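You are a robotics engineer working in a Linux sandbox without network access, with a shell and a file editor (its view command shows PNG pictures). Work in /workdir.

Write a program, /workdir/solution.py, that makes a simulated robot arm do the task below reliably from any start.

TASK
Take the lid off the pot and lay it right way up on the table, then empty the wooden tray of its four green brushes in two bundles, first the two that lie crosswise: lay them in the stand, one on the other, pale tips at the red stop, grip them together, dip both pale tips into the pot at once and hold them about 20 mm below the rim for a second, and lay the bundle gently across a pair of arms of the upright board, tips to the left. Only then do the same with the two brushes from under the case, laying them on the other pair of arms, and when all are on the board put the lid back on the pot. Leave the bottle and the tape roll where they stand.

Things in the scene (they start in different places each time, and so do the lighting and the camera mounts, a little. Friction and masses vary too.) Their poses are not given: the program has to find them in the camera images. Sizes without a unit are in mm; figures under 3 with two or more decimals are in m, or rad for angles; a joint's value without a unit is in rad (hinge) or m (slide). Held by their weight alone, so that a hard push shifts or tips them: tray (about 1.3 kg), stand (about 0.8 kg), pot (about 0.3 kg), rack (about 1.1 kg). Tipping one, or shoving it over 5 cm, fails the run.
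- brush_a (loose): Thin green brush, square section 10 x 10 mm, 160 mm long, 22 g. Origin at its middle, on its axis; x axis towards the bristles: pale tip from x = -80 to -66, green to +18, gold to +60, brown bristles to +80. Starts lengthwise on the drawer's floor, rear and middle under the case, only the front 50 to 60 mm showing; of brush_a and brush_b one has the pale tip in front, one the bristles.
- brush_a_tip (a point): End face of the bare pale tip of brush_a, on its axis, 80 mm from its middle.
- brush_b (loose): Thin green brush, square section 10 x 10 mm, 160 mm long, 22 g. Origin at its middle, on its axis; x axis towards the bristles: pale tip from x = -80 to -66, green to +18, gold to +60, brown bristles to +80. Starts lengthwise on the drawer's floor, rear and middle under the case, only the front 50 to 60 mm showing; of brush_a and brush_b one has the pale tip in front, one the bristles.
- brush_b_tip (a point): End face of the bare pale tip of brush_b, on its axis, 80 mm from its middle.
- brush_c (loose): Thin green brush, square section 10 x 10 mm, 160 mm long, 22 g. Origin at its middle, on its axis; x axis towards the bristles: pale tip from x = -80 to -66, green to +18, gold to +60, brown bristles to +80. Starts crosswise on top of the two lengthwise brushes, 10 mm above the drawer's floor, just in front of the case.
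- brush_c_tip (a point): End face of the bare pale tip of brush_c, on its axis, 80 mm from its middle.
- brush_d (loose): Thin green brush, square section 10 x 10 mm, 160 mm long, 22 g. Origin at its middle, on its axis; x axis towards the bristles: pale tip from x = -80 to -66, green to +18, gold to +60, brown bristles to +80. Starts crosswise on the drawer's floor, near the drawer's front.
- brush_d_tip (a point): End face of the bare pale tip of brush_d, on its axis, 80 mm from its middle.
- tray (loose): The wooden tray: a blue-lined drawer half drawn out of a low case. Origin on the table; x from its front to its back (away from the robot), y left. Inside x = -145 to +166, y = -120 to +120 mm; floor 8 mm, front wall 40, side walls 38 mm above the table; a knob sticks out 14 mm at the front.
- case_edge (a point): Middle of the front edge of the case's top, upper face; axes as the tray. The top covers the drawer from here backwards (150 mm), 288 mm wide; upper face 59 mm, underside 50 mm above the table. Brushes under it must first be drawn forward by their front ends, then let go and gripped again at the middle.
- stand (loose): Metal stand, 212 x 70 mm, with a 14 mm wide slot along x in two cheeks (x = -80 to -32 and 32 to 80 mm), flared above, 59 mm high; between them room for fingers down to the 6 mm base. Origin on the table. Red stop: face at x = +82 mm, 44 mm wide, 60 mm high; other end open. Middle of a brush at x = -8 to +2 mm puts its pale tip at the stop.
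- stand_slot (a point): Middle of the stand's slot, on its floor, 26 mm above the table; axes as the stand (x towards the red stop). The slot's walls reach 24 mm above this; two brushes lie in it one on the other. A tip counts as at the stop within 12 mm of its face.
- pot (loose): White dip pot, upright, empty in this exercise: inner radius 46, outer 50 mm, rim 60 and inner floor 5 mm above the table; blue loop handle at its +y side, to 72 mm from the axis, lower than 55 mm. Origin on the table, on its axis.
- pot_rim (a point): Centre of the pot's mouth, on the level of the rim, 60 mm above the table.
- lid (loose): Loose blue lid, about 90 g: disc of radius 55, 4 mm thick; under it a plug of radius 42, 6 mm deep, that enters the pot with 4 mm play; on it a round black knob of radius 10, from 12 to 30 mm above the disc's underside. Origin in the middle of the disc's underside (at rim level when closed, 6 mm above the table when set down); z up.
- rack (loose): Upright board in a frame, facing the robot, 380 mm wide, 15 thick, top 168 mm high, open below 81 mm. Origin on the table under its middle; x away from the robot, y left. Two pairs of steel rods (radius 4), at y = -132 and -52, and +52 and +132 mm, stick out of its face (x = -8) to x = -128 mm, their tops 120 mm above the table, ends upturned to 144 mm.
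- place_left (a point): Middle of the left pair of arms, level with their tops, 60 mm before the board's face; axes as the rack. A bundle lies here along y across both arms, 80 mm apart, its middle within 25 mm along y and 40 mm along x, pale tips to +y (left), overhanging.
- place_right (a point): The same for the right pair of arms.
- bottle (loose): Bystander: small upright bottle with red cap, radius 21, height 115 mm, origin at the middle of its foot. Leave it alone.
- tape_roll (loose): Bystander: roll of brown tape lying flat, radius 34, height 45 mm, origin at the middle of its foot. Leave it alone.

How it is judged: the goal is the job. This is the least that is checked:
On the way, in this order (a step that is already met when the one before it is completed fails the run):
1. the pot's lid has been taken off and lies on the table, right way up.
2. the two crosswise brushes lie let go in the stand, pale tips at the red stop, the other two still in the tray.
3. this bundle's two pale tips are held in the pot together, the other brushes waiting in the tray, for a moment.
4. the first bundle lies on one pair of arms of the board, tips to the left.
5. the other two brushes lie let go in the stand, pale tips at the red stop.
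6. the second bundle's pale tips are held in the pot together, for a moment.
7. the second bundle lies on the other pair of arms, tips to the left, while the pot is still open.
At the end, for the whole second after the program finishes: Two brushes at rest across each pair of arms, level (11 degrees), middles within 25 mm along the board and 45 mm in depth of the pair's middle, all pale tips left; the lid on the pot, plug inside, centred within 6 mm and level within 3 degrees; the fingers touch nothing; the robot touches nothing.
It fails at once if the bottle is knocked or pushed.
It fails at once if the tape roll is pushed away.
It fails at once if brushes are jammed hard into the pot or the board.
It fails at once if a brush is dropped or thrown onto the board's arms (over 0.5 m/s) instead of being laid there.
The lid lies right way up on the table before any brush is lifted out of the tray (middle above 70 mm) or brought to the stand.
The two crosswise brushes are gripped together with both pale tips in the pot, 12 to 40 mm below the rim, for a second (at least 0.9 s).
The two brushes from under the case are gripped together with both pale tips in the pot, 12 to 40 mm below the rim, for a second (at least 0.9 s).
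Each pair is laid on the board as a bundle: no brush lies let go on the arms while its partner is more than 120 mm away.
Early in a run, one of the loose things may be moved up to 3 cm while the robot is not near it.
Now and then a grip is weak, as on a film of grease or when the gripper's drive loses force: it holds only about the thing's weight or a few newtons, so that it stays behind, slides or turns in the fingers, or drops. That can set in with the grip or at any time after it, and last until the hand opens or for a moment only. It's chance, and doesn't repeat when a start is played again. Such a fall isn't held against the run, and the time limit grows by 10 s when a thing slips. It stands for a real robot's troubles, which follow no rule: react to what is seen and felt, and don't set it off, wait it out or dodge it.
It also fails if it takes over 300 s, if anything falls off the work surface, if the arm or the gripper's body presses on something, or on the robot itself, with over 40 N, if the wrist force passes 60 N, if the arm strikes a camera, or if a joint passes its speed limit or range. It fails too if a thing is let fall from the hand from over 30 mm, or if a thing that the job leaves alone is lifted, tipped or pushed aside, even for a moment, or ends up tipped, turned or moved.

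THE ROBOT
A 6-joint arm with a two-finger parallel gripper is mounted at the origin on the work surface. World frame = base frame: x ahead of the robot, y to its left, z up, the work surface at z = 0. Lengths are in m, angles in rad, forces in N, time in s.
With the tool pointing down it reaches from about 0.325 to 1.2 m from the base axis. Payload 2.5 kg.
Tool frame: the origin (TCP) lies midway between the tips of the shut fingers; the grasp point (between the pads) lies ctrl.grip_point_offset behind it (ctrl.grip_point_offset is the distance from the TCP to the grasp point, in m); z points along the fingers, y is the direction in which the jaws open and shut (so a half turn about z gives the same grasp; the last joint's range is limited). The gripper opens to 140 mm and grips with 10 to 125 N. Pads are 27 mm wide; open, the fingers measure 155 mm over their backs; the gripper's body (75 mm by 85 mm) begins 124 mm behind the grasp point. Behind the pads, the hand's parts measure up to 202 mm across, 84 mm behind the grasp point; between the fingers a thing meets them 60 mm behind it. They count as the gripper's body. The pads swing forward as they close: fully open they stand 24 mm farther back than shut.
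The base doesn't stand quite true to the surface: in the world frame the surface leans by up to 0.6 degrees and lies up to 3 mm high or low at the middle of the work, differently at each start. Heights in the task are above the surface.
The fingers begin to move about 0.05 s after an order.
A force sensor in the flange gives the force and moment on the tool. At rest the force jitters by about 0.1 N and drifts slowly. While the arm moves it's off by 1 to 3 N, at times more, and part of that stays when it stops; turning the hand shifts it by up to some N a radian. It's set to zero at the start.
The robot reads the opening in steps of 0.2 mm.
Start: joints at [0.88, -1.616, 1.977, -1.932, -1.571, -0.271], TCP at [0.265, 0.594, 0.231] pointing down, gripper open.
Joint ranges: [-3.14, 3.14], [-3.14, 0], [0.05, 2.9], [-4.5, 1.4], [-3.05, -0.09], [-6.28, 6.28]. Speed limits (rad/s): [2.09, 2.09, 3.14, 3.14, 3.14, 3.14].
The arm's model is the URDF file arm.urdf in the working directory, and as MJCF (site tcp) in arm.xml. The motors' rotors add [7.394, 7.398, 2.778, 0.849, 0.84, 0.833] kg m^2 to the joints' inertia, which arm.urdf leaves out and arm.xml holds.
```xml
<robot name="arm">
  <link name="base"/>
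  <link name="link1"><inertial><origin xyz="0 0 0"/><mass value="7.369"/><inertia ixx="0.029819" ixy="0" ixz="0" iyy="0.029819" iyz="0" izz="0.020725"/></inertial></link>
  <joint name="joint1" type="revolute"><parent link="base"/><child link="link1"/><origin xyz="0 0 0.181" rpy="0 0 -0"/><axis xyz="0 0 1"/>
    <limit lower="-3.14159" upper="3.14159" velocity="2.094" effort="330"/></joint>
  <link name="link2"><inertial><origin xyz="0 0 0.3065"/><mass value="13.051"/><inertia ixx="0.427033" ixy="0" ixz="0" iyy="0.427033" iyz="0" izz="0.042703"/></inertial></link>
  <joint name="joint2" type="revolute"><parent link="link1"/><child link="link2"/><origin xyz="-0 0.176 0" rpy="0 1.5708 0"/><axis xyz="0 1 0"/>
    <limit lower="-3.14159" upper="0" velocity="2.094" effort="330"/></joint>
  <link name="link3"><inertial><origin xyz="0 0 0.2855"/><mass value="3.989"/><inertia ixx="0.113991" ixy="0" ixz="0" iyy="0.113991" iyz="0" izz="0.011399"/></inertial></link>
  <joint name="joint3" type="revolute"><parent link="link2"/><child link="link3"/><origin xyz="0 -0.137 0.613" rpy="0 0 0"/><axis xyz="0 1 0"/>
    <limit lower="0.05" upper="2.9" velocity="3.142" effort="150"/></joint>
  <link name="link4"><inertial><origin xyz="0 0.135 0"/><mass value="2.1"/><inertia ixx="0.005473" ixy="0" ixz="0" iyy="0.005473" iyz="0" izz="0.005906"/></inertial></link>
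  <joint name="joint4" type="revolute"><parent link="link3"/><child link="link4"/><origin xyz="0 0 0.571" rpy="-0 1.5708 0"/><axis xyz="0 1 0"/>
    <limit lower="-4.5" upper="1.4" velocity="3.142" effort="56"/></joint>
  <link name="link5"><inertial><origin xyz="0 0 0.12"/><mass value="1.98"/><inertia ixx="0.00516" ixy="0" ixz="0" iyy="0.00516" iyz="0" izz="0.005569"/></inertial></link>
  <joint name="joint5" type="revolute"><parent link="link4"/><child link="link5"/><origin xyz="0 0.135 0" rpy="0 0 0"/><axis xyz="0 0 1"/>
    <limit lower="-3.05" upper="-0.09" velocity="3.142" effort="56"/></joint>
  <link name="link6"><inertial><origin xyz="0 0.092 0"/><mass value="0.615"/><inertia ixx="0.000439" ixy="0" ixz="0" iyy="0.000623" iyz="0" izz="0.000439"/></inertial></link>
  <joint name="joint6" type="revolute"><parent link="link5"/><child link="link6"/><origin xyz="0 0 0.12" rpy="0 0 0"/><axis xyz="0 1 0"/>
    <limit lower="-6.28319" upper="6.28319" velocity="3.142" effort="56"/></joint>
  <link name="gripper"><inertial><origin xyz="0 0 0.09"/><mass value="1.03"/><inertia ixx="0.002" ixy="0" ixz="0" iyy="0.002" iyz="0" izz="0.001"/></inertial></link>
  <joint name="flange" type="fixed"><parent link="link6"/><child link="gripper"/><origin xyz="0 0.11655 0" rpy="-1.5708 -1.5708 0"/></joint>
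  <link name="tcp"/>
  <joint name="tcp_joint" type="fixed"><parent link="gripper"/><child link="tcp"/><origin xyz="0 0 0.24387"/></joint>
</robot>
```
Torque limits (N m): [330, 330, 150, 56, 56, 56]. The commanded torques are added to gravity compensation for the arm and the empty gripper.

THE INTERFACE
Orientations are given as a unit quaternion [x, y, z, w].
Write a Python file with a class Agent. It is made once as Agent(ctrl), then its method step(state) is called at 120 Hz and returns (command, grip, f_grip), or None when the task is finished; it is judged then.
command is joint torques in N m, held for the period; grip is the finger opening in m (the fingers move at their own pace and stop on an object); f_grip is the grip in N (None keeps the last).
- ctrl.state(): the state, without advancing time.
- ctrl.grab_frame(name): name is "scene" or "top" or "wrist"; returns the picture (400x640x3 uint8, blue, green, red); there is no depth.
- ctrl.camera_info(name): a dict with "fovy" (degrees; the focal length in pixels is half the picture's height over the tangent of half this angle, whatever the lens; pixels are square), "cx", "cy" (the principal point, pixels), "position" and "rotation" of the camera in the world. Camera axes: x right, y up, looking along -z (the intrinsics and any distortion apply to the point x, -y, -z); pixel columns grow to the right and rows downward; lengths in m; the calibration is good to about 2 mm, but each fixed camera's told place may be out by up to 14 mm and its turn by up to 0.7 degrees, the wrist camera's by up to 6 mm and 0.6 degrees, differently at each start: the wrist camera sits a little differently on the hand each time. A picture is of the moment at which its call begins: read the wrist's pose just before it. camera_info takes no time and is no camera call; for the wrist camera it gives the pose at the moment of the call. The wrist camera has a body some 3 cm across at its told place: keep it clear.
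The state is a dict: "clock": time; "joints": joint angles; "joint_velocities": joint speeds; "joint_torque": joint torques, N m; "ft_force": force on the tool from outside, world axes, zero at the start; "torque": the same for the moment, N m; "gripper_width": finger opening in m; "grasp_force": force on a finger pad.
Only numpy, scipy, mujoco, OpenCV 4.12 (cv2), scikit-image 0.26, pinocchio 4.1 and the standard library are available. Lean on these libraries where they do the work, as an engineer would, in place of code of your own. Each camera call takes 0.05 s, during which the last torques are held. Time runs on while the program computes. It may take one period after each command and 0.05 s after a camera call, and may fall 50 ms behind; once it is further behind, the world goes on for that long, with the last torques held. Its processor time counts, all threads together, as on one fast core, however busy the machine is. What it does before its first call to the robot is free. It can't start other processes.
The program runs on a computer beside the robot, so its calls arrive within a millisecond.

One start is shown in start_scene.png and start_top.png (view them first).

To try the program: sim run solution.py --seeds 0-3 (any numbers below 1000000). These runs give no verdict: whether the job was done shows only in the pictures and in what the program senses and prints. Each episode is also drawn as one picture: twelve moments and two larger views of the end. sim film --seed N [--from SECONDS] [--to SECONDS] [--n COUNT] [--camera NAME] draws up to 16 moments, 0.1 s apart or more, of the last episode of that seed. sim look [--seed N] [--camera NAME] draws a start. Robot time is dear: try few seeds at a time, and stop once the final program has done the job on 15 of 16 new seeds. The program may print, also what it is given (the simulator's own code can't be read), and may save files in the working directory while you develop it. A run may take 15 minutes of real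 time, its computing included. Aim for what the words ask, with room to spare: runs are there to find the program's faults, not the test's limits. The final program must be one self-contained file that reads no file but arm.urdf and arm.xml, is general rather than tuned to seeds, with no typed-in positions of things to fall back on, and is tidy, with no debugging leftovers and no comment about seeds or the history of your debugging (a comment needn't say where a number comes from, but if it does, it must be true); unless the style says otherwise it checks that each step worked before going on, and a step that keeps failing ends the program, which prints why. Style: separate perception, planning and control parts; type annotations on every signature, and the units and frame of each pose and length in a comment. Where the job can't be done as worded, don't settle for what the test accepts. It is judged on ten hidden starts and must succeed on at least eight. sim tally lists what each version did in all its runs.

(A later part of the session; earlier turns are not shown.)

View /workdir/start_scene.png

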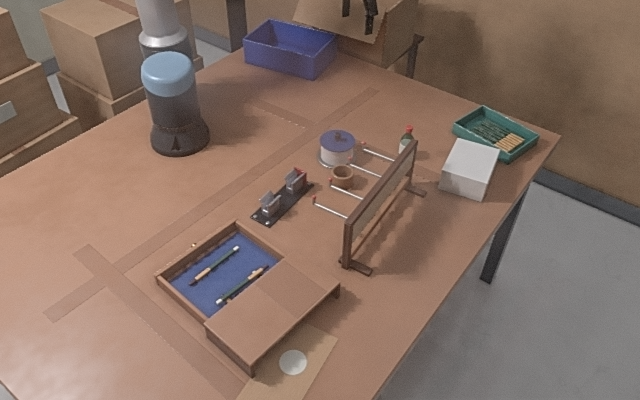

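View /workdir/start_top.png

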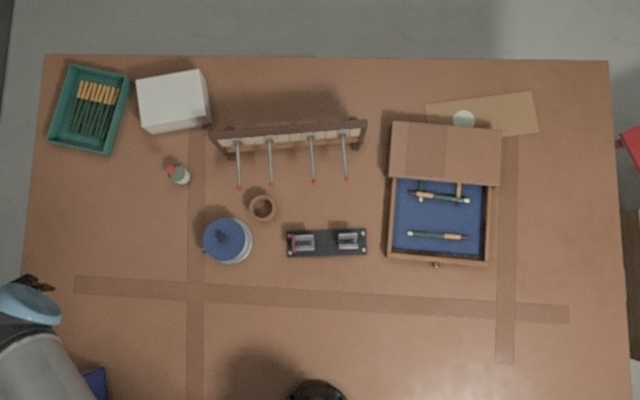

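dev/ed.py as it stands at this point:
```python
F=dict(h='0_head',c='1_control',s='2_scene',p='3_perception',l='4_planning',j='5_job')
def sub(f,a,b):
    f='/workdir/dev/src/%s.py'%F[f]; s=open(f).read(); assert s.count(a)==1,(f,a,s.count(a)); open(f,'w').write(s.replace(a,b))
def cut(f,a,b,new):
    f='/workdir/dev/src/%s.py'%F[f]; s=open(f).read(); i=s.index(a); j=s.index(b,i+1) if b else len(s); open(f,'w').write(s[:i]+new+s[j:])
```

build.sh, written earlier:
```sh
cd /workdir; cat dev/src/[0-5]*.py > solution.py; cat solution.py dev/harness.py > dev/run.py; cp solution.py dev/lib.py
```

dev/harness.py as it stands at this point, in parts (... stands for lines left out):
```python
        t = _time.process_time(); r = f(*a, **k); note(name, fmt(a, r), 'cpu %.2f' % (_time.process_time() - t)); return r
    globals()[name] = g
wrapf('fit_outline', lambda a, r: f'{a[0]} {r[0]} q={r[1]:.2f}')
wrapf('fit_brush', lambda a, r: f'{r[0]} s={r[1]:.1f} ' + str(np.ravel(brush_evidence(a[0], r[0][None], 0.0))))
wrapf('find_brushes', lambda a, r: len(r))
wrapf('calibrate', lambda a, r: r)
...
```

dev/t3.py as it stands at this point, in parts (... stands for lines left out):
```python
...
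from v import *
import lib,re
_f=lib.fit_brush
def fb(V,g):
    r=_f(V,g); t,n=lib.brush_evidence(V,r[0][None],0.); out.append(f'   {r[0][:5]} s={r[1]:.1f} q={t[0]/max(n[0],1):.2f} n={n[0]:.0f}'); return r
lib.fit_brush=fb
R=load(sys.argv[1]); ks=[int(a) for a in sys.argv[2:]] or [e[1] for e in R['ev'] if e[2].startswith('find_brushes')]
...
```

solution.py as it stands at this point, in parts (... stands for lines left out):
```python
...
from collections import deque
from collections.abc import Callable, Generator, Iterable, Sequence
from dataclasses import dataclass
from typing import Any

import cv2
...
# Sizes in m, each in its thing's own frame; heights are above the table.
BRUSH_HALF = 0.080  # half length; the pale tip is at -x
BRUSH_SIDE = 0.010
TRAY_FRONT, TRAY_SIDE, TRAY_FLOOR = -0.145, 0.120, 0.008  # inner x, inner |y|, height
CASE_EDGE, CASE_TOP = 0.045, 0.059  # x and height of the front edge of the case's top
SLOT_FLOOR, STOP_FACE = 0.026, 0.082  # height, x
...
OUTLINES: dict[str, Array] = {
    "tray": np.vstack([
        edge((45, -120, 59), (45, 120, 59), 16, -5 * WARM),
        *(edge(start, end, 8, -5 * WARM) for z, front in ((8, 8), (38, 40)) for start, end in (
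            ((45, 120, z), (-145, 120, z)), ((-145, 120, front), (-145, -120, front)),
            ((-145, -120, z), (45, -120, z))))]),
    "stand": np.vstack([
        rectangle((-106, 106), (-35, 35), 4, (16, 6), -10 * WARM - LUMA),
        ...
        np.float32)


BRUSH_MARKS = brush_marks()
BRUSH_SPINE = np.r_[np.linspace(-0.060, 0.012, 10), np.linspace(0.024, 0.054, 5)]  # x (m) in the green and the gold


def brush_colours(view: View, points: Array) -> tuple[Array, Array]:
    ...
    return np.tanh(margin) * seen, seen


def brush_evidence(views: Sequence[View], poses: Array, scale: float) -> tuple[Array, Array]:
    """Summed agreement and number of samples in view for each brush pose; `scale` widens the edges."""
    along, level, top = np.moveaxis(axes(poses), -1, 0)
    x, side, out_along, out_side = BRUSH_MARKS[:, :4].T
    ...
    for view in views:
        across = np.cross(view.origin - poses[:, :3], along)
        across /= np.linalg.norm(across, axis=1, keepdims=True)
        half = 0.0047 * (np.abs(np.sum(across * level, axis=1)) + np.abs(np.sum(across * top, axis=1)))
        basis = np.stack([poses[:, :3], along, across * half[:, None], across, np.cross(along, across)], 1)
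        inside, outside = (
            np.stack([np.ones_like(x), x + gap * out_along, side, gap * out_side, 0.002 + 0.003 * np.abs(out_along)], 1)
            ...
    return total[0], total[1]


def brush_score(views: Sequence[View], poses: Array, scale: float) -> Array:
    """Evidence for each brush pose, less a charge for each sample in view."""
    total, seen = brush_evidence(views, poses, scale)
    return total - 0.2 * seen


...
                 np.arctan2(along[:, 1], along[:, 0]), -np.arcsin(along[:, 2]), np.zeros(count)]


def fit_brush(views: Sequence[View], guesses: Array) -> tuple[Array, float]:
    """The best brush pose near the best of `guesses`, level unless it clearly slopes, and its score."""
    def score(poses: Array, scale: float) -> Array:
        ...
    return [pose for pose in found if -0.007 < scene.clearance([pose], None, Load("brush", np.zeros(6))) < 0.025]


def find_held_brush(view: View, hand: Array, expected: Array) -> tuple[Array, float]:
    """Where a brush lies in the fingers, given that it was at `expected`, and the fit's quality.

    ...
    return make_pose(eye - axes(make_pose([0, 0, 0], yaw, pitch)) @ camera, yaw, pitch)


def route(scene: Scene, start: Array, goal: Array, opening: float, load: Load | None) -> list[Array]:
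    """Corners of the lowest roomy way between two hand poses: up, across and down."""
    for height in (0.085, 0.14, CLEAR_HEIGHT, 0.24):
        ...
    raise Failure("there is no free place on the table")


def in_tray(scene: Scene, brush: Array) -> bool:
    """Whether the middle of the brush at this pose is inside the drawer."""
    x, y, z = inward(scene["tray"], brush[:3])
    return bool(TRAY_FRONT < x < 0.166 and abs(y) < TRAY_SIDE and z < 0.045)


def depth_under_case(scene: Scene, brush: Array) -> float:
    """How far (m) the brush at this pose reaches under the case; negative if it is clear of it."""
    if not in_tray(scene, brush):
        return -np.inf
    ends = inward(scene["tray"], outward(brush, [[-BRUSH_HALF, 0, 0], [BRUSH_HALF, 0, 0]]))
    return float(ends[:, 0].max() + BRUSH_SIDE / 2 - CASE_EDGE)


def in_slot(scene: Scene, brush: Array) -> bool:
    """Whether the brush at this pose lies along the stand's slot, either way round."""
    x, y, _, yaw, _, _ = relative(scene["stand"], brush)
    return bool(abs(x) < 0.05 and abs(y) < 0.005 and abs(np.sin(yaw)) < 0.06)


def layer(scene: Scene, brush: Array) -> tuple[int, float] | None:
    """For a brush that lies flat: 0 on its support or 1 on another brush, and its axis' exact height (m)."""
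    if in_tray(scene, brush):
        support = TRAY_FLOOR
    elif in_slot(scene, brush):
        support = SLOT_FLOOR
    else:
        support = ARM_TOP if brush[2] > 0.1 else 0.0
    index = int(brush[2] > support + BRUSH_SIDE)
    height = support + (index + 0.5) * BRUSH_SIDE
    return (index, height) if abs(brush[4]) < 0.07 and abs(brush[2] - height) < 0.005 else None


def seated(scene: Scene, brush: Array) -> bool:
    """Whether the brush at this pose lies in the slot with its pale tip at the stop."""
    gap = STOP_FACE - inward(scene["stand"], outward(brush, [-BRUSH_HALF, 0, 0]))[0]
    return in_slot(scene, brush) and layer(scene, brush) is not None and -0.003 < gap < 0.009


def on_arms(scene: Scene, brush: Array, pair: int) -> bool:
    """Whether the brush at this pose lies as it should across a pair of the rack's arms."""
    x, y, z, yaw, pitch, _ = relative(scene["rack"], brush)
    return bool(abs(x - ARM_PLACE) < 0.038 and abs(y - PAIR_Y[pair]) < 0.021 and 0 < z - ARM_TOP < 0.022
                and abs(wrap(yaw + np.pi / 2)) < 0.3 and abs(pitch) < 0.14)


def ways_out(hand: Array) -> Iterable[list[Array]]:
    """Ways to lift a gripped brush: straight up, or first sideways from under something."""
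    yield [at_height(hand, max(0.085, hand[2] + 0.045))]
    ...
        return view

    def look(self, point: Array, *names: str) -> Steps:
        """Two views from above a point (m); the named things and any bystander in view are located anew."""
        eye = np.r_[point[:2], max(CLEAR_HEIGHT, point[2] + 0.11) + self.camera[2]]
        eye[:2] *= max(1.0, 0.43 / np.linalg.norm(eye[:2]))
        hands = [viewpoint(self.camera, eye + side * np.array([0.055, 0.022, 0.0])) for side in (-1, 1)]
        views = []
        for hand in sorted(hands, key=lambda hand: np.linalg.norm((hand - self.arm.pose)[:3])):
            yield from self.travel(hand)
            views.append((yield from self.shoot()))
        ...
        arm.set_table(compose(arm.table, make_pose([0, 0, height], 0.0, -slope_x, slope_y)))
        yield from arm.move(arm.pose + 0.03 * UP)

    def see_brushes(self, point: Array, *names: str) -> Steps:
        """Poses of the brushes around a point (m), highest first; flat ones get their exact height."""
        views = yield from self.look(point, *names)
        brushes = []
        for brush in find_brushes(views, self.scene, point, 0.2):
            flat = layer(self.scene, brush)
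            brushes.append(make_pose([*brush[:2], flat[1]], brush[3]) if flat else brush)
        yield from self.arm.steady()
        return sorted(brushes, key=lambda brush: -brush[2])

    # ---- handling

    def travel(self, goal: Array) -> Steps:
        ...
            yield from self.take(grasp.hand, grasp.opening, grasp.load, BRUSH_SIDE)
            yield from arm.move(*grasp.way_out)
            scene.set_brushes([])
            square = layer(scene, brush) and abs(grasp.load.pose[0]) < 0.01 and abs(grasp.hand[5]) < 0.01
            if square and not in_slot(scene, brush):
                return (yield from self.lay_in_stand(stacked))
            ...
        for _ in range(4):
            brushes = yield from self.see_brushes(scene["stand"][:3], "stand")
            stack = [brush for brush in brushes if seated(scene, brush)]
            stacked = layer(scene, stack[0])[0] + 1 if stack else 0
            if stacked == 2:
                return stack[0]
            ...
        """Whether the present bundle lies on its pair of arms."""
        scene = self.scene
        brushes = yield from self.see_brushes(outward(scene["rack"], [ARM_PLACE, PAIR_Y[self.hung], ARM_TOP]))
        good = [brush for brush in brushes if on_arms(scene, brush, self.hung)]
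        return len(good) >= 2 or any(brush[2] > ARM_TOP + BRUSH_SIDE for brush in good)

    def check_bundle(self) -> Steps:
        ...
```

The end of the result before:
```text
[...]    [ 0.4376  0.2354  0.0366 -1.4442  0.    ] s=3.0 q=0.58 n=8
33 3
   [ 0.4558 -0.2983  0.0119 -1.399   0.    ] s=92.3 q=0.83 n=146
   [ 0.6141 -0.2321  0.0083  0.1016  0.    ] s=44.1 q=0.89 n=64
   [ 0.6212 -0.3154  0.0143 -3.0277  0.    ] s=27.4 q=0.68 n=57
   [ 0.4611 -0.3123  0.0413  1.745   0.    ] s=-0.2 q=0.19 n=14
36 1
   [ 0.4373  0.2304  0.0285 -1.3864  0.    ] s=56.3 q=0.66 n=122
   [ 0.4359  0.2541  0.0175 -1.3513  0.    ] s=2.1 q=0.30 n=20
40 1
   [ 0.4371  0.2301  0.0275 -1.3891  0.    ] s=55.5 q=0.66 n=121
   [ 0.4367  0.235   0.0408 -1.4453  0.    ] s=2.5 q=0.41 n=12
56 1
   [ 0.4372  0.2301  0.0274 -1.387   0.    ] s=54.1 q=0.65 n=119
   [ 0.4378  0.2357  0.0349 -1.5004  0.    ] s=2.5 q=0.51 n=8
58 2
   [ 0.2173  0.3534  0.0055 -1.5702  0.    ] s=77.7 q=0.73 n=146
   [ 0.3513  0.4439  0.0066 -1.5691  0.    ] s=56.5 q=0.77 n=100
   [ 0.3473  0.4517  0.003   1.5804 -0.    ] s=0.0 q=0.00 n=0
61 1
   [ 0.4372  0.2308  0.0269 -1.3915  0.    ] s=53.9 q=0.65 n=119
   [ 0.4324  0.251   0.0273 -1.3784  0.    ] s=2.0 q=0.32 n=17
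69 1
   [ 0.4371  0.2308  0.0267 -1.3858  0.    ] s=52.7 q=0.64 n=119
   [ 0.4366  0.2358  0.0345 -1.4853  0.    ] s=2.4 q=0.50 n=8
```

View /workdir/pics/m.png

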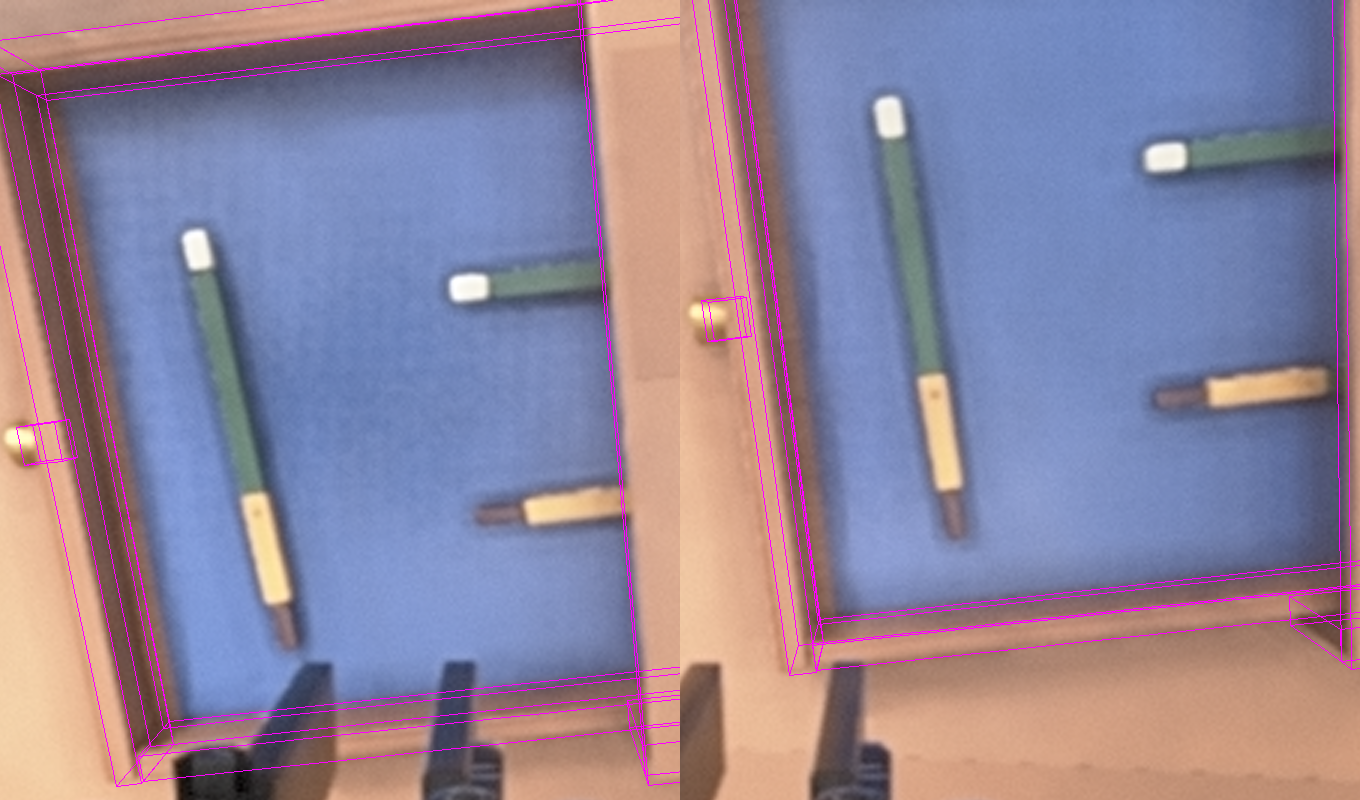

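```bash
cd /workdir; python3 - <<'EOF'
import sys; sys.path.insert(0,'dev')
from ed import *
cut('l','def in_tray','def seated','')
s=open('dev/src/2_scene.py').read()
s+='''def in_tray(scene: Scene, brush: Array) -> bool:
    """Whether the middle of the brush at this pose is inside the drawer."""
    x, y, z = inward(scene["tray"], brush[:3])
    return bool(TRAY_FRONT < x < TRAY_BACK and abs(y) < TRAY_SIDE and z < 0.045)


def depth_under_case(scene: Scene, brush: Array) -> float:
    """How far (m) the brush at this pose reaches under the case; negative if it is clear of it."""
    if not in_tray(scene, brush):
        return -np.inf
    ends = inward(scene["tray"], outward(brush, [[-BRUSH_HALF, 0, 0], [BRUSH_HALF, 0, 0]]))
    return float(ends[:, 0].max() + BRUSH_SIDE / 2 - CASE_EDGE)


def in_slot(scene: Scene, brush: Array) -> bool:
    """Whether the brush at this pose lies along the stand's slot, either way round."""
    x, y, z, yaw, _, _ = relative(scene["stand"], brush)
    return bool(abs(x) < 0.05 and abs(y) < 0.005 and z < 0.052 and abs(np.sin(yaw)) < 0.06)


def support_height(scene: Scene, brush: Array) -> float:
    """Height (m) of the surface that a level brush at about this pose would lie on."""
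    if in_tray(scene, brush):
        return TRAY_FLOOR
    if in_slot(scene, brush):
        return SLOT_FLOOR
    return ARM_TOP if brush[2] > 0.1 else 0.0


def layer(scene: Scene, brush: Array) -> int | None:
    """0 for a brush that lies flat on its support, 1 if flat on another brush, else None."""
    level = (brush[2] - support_height(scene, brush)) / BRUSH_SIDE - 0.5
    return round(level) if brush[4] == 0.0 and -0.5 < level < 1.5 else None


'''
open('dev/src/2_scene.py','w').write(s)
cut('l','def seated','def ways_out','''def seated(scene: Scene, brush: Array) -> bool:
    """Whether the brush at this pose lies in the slot with its pale tip at the stop."""
    gap = STOP_FACE - inward(scene["stand"], outward(brush, [-BRUSH_HALF, 0, 0]))[0]
    return in_slot(scene, brush) and layer(scene, brush) is not None and -0.003 < gap < 0.009


def on_arms(scene: Scene, brush: Array, pair: int) -> bool:
    """Whether the brush at this pose lies as it should across a pair of the rack's arms."""
    x, y, z, yaw, pitch, _ = relative(scene["rack"], brush)
    return bool(abs(x - ARM_PLACE) < 0.038 and abs(y - PAIR_Y[pair]) < 0.021 and 0 < z - ARM_TOP < 0.022
                and abs(wrap(yaw + np.pi / 2)) < 0.3 and abs(pitch) < 0.14)


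''')
sub('h',"TRAY_FRONT, TRAY_SIDE, TRAY_FLOOR = -0.145, 0.120, 0.008  # inner x, inner |y|, height","TRAY_FRONT, TRAY_BACK, TRAY_SIDE, TRAY_FLOOR = -0.145, 0.166, 0.120, 0.008  # inner x, x, |y| and height")
sub('p','''for z, front in ((8, 8), (38, 40)) for start, end in (
            ((45, 120, z), (-145, 120, z)), ((-145, 120, front), (-145, -120, front)),
            ((-145, -120, z), (45, -120, z))))]),''','''for x, z in ((-142, 8), (-146, 39)) for start, end in (
            ((45, 120, z), (x, 120, z)), ((x, 120, z), (x, -120, z)), ((x, -120, z), (45, -120, z))))]),''')
sub('p','''def brush_evidence(views: Sequence[View], poses: Array, scale: float) -> tuple[Array, Array]:
    """Summed agreement and number of samples in view for each brush pose; `scale` widens the edges."""''','''def brush_evidence(views: Sequence[View], poses: Array, scale: float, count: int = 1) -> tuple[Array, Array]:
    """Summed agreement and number of samples in view for each brush pose; `scale` widens the edges.

    With a `count` of 2, a second brush lies directly beneath.
    """''')
sub('p','''        half = 0.0047 * (np.abs(np.sum(across * level, axis=1)) + np.abs(np.sum(across * top, axis=1)))
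        basis = np.stack([poses[:, :3], along,''','''        upright = np.sum(across * top, axis=1)
        half = 0.0047 * (np.abs(np.sum(across * level, axis=1)) + count * np.abs(upright))
        middle = poses[:, :3] - across * upright[:, None] * (count - 1) * BRUSH_SIDE / 2
        basis = np.stack([middle, along,''')
sub('p','''def brush_score(views: Sequence[View], poses: Array, scale: float) -> Array:''','''def brush_score(views: Sequence[View], poses: Array, scale: float, count: int = 1) -> Array:''')
sub('p','''    total, seen = brush_evidence(views, poses, scale)
    return total - 0.2''','''    total, seen = brush_evidence(views, poses, scale, count)
    return total - 0.2''')
cut('p','def fit_brush','def find_held_brush','''def fit_brush(views: Sequence[View], scene: Scene, guesses: Array) -> tuple[Array, int]:
    """The best brush pose near the best of `guesses`, and how many brushes are stacked there.

    A brush is taken to lie flat, with a pitch of exactly zero, unless the views clearly say otherwise.
    """
    spread = np.array([0.003, 0.003, 0.006, 0.04, 0.06, 0.0])
    score = partial(brush_score, views)
    rough = refine(score, guesses, spread, rounds=4)
    slides = rough + np.outer(np.arange(-0.08, 0.08, 0.002), make_pose(axes(rough)[:, 0]))
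    free = refine(score, np.vstack([slides, slides * [1, 1, 1, 1, -1, 1] + FLIP]), 0.7 * spread, rounds=8)
    options = [(0.95 * score(free[None], 0.0)[0] - 1.5, free, 1)]
    for index, count in ((0, 1), (1, 1), (1, 2)):
        height = support_height(scene, free) + (index + 0.5) * BRUSH_SIDE
        if abs(free[4]) < 0.25 and abs(free[2] - height) < 0.018:
            start = make_pose([*free[:2], height], free[3])
            flat = refine(partial(score, count=count), start[None], spread * [0.7, 0.7, 0, 0.4, 0, 0], rounds=7)
            options.append((score(flat[None], 0.0, count)[0] - 0.5 * index, flat, count))
    DEBUG([(round(o[0], 1), round(o[1][2], 4), o[2]) for o in options])
    return max(options, key=lambda option: option[0])[1:]


def find_brushes(views: Sequence[View], scene: Scene, middle: Array, radius: float) -> list[Array]:
    """Poses of the brushes within about `radius` (m) of the point `middle`, highest first."""
    for view in views:
        view.cover(scene["stand"], MIRRORS)
        for name, pose in scene.poses.items():
            view.cover(pose, SOLIDS[name], opaque=name == "bottle")
    guesses = np.vstack([brush_guesses(view, middle, radius, 2500) for view in views])
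    scene.set_brushes([])
    found: list[Array] = []
    for _ in range(4 if len(guesses) else 0):
        parts = np.array_split(guesses, len(guesses) // 500 + 1)
        guesses = guesses[np.argsort(-np.concatenate([brush_score(views, part, 1.0) for part in parts]))[:2000]]
        pose, count = fit_brush(views, scene, guesses[:60])
        total, seen = brush_evidence(views, pose[None], 0.0, count)
        if total[0] < max(7.0 * len(views), 0.42 * seen[0]):
            break
        stack = [pose - i * BRUSH_SIDE * UP for i in range(count)]
        if -0.007 < scene.clearance([pose], None, Load("brush", np.zeros(6))) < 0.025:
            found += stack
        for view, brush in itertools.product(views, stack):
            view.cover(brush, SOLIDS["brush0"], opaque=True)
    return sorted(found, key=lambda brush: -brush[2])


''')
sub('p','''BRUSH_MARKS = brush_marks()
''','''BRUSH_MARKS = brush_marks()
MIRRORS = [box(x, (-12, 12), (55, 59)) for x in ((-54, -32), (32, 58))]  # where the slot's walls reflect a brush
''')
sub('h','from typing','from functools import partial\nfrom typing')
cut('j','    def see_brushes','    # ---- handling','''    def see_brushes(self, point: Array, *names: str) -> Steps:
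        """Poses of the brushes around a point (m), highest first; the named things are located anew."""
        views = yield from self.look(point, *names)
        brushes = find_brushes(views, self.scene, point, 0.2)
        yield from self.arm.steady()
        return brushes

''')
sub('j','''        """Two views from above a point (m); the named things and any bystander in view are located anew."""
        eye = np.r_[point[:2], max(CLEAR_HEIGHT, point[2] + 0.11) + self.camera[2]]
        eye[:2] *= max(1.0, 0.43 / np.linalg.norm(eye[:2]))
        hands = [viewpoint(self.camera, eye + side * np.array([0.055, 0.022, 0.0])) for side in (-1, 1)]
        views = []
''','''        """Two views of a point (m); the named things and any bystander in view are located anew."""
        hands, views = view_pair(self.camera, point), []
''')
sub('l','def route(','''def view_pair(camera: Array, point: Array) -> list[Array]:
    """Hand poses for a steep and a slanting view of a point (m); `camera` (m) is on the hand."""
    height = max(CLEAR_HEIGHT, point[2] + 0.11) + camera[2]
    slant = -0.13 if np.hypot(point[0] - 0.13, point[1] - 0.06) > 0.42 else 0.14  # m; from the robot's side if in reach
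    hands = [viewpoint(camera, np.array([point[0] + dx, point[1] + dy, height]))
             for dx, dy in ((-0.1 * slant, -0.018), (slant, 0.025))]
    for hand in hands:
        hand[:2] *= max(1.0, 0.36 / np.linalg.norm(hand[:2]))
    return hands


def route(''')
sub('j',"square = layer(scene, brush) and","square = layer(scene, brush) is not None and")
sub('j',"stacked = layer(scene, stack[0])[0] + 1 if stack else 0","stacked = layer(scene, stack[0]) + 1 if stack else 0")
sub('j','''        good = [brush for brush in brushes if on_arms(scene, brush, self.hung)]
        return len(good) >= 2 or any(brush[2] > ARM_TOP + BRUSH_SIDE for brush in good)''','''        return sum(on_arms(scene, brush, self.hung) for brush in brushes) >= 2''')
s=open('dev/harness.py').read()
s=s.replace("""f'{r[0]} s={r[1]:.1f} ' + str(np.ravel(brush_evidence(a[0], r[0][None], 0.0))))""","""f'{r[0]} x{r[1]} ' + str(np.ravel(brush_evidence(a[0], r[0][None], 0.0, r[1]))) + CUR.get('dbg', ''))
def DEBUG(x): CUR['dbg'] = str([tuple(float(v) for v in o) for o in x])""")
open('dev/harness.py','w').write(s)
s=open('dev/t3.py').read()
s=s.replace("def fb(V,g):","lib.DEBUG=lambda x:out.append('      '+str([tuple(float(v) for v in o) for o in x]))\ndef fb(V,sc,g):").replace("_f(V,g)","_f(V,sc,g)").replace("r[0][None],0.)","r[0][None],0.,r[1])").replace("s={r[1]:.1f}","x{r[1]}")
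open('dev/t3.py','w').write(s)
EOF
sh dev/build.sh; OPENBLAS_NUM_THREADS=1 python3 dev/t3.py 49834 18 21 25 33 58 61;  time sim run dev/run.py --seeds 1; tail -n +22 dev/d/r_49834.txt
```

```text
seed 1: ran (33.52 s, 2.85 s of it while the program computed)
  peaks (forces smoothed over 0.04 s; joint_speed as a share of its limit): {'wrist_N': 6.66, 'joint_speed': 0.8}
  printed:
    Traceback (most recent call last):
      File "/workdir/dev/run.py", line 1547, in step
        try: r = super().step(st)
                 ~~~~~~~~~~~~^^^^
      File "/workdir/dev/run.py", line 1489, in step
        next(self.steps)
        ~~~~^^^^^^^^^^^^
      File "/workdir/dev/run.py", line 1067, in run
        yield from self.persist("dip a bundle and lay it on the board", self.process_bundle)
      File "/workdir/dev/run.py", line 1076, in persist
        return (yield from action())
                ^^^^^^^^^^^^^^^^^^^
      File "/workdir/dev/run.py", line 1523, in g
        r = yield from f(self, *a, **k)
            ^^^^^^^^^^^^^^^^^^^^^^^^^^^
      File "/workdir/dev/run.py", line 1453, in process_bundle
        top = yield from self.persist("lay two brushes in the stand", self.fill_stand)
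              ^^^^^^^^^^^^^^^^^^^^^^^^^^^^^^^^^^^^^^^^^^^^^^^^^^^^^^^^^^^^^^^^^^^^^^^^
      File "/workdir/dev/run.py", line 1076, in persist
        return (yield from action())
                ^^^^^^^^^^^^^^^^^^^
      File "/workdir/dev/run.py", line 1430, in fill_stand
        yield from self.add_brush(stacked)
      File "/workdir/dev/run.py", line 1523, in g
        r = yield from f(self, *a, **k)
            ^^^^^^^^^^^^^^^^^^^^^^^^^^^
      File "/workdir/dev/run.py", line 1389, in add_brush
        brush = yield from self.next_brush()
                ^^^^^^^^^^^^^^^^^^^^^^^^^^^^
      File "/workdir/dev/run.py", line 1351, in next_brush
        brushes = yield from self.see_brushes(point, *names)
                  ^^^^^^^^^^^^^^^^^^^^^^^^^^^^^^^^^^^^^^^^^^
      File "/workdir/dev/run.py", line 1190, in see_brushes
        brushes = find_brushes(views, self.scene, point, 0.2)
      File "/workdir/dev/run.py", line 1509, in g
        t = _time.process_time(); r = f(*a, **k); note(name, fmt(a, r), 'cpu %.2f' % (_time.process_time() - t)); return r
                                      ~^^^^^^^^^
      File "/workdir/dev/run.py", line 828, in find_brushes
        pose, count = fit_brush(views, scene, guesses[:60])
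                      ~~~~~~~~~^^^^^^^^^^^^^^^^^^^^^^^^^^^^
      File "/workdir/dev/run.py", line 1509, in g
        t = _time.process_time(); r = f(*a, **k); note(name, fmt(a, r), 'cpu %.2f' % (_time.process_time() - t)); return r
                                      ~^^^^^^^^^
      File "/workdir/dev/run.py", line 810, in fit_brush
        flat = refine(partial(score, count=count), start[None], spread * [0.7, 0.7, 0, 0.4, 0, 0], rounds=7)
      File "/workdir/dev/run.py", line 595, in refine
        poses = np.vstack([elite, np.repeat(elite, 12, axis=0) + scale * spread * RANDOM.normal(size=(96, 6))])
                                  ~~~~~~~~~~~~~~~~~~~~~~~~~~~~~^~~~~~~~~~~~~~~~~~~~~~~~~~~~~~~~~~~~~~~~~~~~~~
    ValueError: operands could not be broadcast together with shapes (12,6) (96,6) 
    
    id 49834 table [ 0.      0.      0.0053 -0.      0.0088 -0.0035]
seed 1 drawn, picture: /workdir/pics/film_10_1.png
1 run
20.83 [10] free_spot [0.2932 0.2572 0.    ] cpu 0.05
24.32 [10] creep False [0.2932 0.2572 0.017  1.5708 0.     0.    ] w=17.2
24.78 [10] creep True [0.2932 0.2572 0.0158 1.5708 0.     0.    ] w=17.2
27.07 [12] fit_outline lid [0.2944 0.2572 0.0079 0.     0.     0.    ] q=0.78 cpu 0.07
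27.07 [12] fit_outline lid [ 0.2943  0.2571  0.008   0.      0.007  -0.0113] q=0.79 cpu 0.02
27.07 [12] >> process_bundle
28.54 [14] fit_outline stand [0.4359 0.2336 0.     1.7582 0.     0.    ] q=0.68 cpu 0.03
28.70 [14] fit_brush [ 0.4125  0.2755 -0.035  -1.906   0.5006  0.    ] x1 [ 8.9957 16.    ][(4.0, -0.035, 1.0)] cpu 0.05
28.70 [14] find_brushes 0 cpu 0.27
29.06 [14] >> add_brush
31.90 [16] fit_outline tray [ 0.5493 -0.2771  0.      0.1006  0.      0.    ] q=0.40 cpu 0.04
32.06 [16] !!! Traceback (most recent call last):
  File "/workdir/dev/run.py", line 1547, in step
    try: r = super().step(st)
             ~~~~~~~~~~~~^^^^
  File "/workdir/dev/run.py", line 1489, in step
    next(self.steps)
    ~~~~^^^^^^^^^^^^
  File "/workdir/dev/run.py", line 1067, in run
    yield from self.persist("dip a bundle and lay it on the board", self.process_bundle)
  File "/workdir/dev/run.py", line 1076, in persist
    return (yield from action())
            ^^^^^^^^^^^^^^^^^^^
  File "/workdir/dev/run.py", line 1523, in g
    r = yield from f(self, *a, **k)
        ^^^^^^^^^^^^^^^^^^^^^^^^^^^
  File "/workdir/dev/run.py", line 1453, in process_bundle
    top = yield from self.persist("lay two brushes in the stand", self.fill_stand)
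          ^^^^^^^^^^^^^^^^^^^^^^^^^^^^^^^^^^^^^^^^^^^^^^^^^^^^^^^^^^^^^^^^^^^^^^^^
  File "/workdir/dev/run.py", line 1076, in persist
    return (yield from action())
            ^^^^^^^^^^^^^^^^^^^
  File "/workdir/dev/run.py", line 1430, in fill_stand
    yield from self.add_brush(stacked)
  File "/workdir/dev/run.py", line 1523, in g
    r = yield from f(self, *a, **k)
        ^^^^^^^^^^^^^^^^^^^^^^^^^^^
  File "/workdir/dev/run.py", line 1389, in add_brush
    brush = yield from self.next_brush()
            ^^^^^^^^^^^^^^^^^^^^^^^^^^^^
  File "/workdir/dev/run.py", line 1351, in next_brush
    brushes = yield from self.see_brushes(point, *names)
              ^^^^^^^^^^^^^^^^^^^^^^^^^^^^^^^^^^^^^^^^^^
  File "/workdir/dev/run.py", line 1190, in see_brushes
    brushes = find_brushes(views, self.scene, point, 0.2)
  File "/workdir/dev/run.py", line 1509, in g
    t = _time.process_time(); r = f(*a, **k); note(name, fmt(a, r), 'cpu %.2f' % (_time.process_time() - t)); return r
                                  ~^^^^^^^^^
  File "/workdir/dev/run.py", line 828, in find_brushes
    pose, count = fit_brush(views, scene, guesses[:60])
                  ~~~~~~~~~^^^^^^^^^^^^^^^^^^^^^^^^^^^^
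  File "/workdir/dev/run.py", line 1509, in g
    t = _time.process_time(); r = f(*a, **k); note(name, fmt(a, r), 'cpu %.2f' % (_time.process_time() - t)); return r
                                  ~^^^^^^^^^
  File "/workdir/dev/run.py", line 810, in fit_brush
    flat = refine(partial(score, count=count), start[None], spread * [0.7, 0.7, 0, 0.4, 0, 0], rounds=7)
  File "/workdir/dev/run.py", line 595, in refine
    poses = np.vstack([elite, np.repeat(elite, 12, axis=0) + scale * spread * RANDOM.normal(size=(96, 6))])
                              ~~~~~~~~~~~~~~~~~~~~~~~~~~~~~^~~~~~~~~~~~~~~~~~~~~~~~~~~~~~~~~~~~~~~~~~~~~~
ValueError: operands could not be broadcast together with shapes (12,6) (96,6) 

Traceback (most recent call last):
  File "/workdir/dev/t3.py", line 13, in <module>
    out=[]; B=lib.find_brushes(V,sc,(V[0].origin+V[1].origin)/2,.2); print(k,len(B)); print('\n'.join(out))
              ~~~~~~~~~~~~~~~~^^^^^^^^^^^^^^^^^^^^^^^^^^^^^^^^^^^^^
  File "/workdir/dev/lib.py", line 828, in find_brushes
    pose, count = fit_brush(views, scene, guesses[:60])
                  ~~~~~~~~~^^^^^^^^^^^^^^^^^^^^^^^^^^^^
  File "/workdir/dev/t3.py", line 7, in fb
    r=_f(V,sc,g); t,n=lib.brush_evidence(V,r[0][None],0.,r[1]); out.append(f'   {r[0][:5]} x{r[1]} q={t[0]/max(n[0],1):.2f} n={n[0]:.0f}'); return r
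  File "/workdir/dev/lib.py", line 810, in fit_brush
    flat = refine(partial(score, count=count), start[None], spread * [0.7, 0.7, 0, 0.4, 0, 0], rounds=7)
  File "/workdir/dev/lib.py", line 595, in refine
    poses = np.vstack([elite, np.repeat(elite, 12, axis=0) + scale * spread * RANDOM.normal(size=(96, 6))])
                              ~~~~~~~~~~~~~~~~~~~~~~~~~~~~~^~~~~~~~~~~~~~~~~~~~~~~~~~~~~~~~~~~~~~~~~~~~~~
ValueError: operands could not be broadcast together with shapes (12,6) (96,6) 

real	0m45.034s
user	0m0.025s
sys	0m0.005s
```

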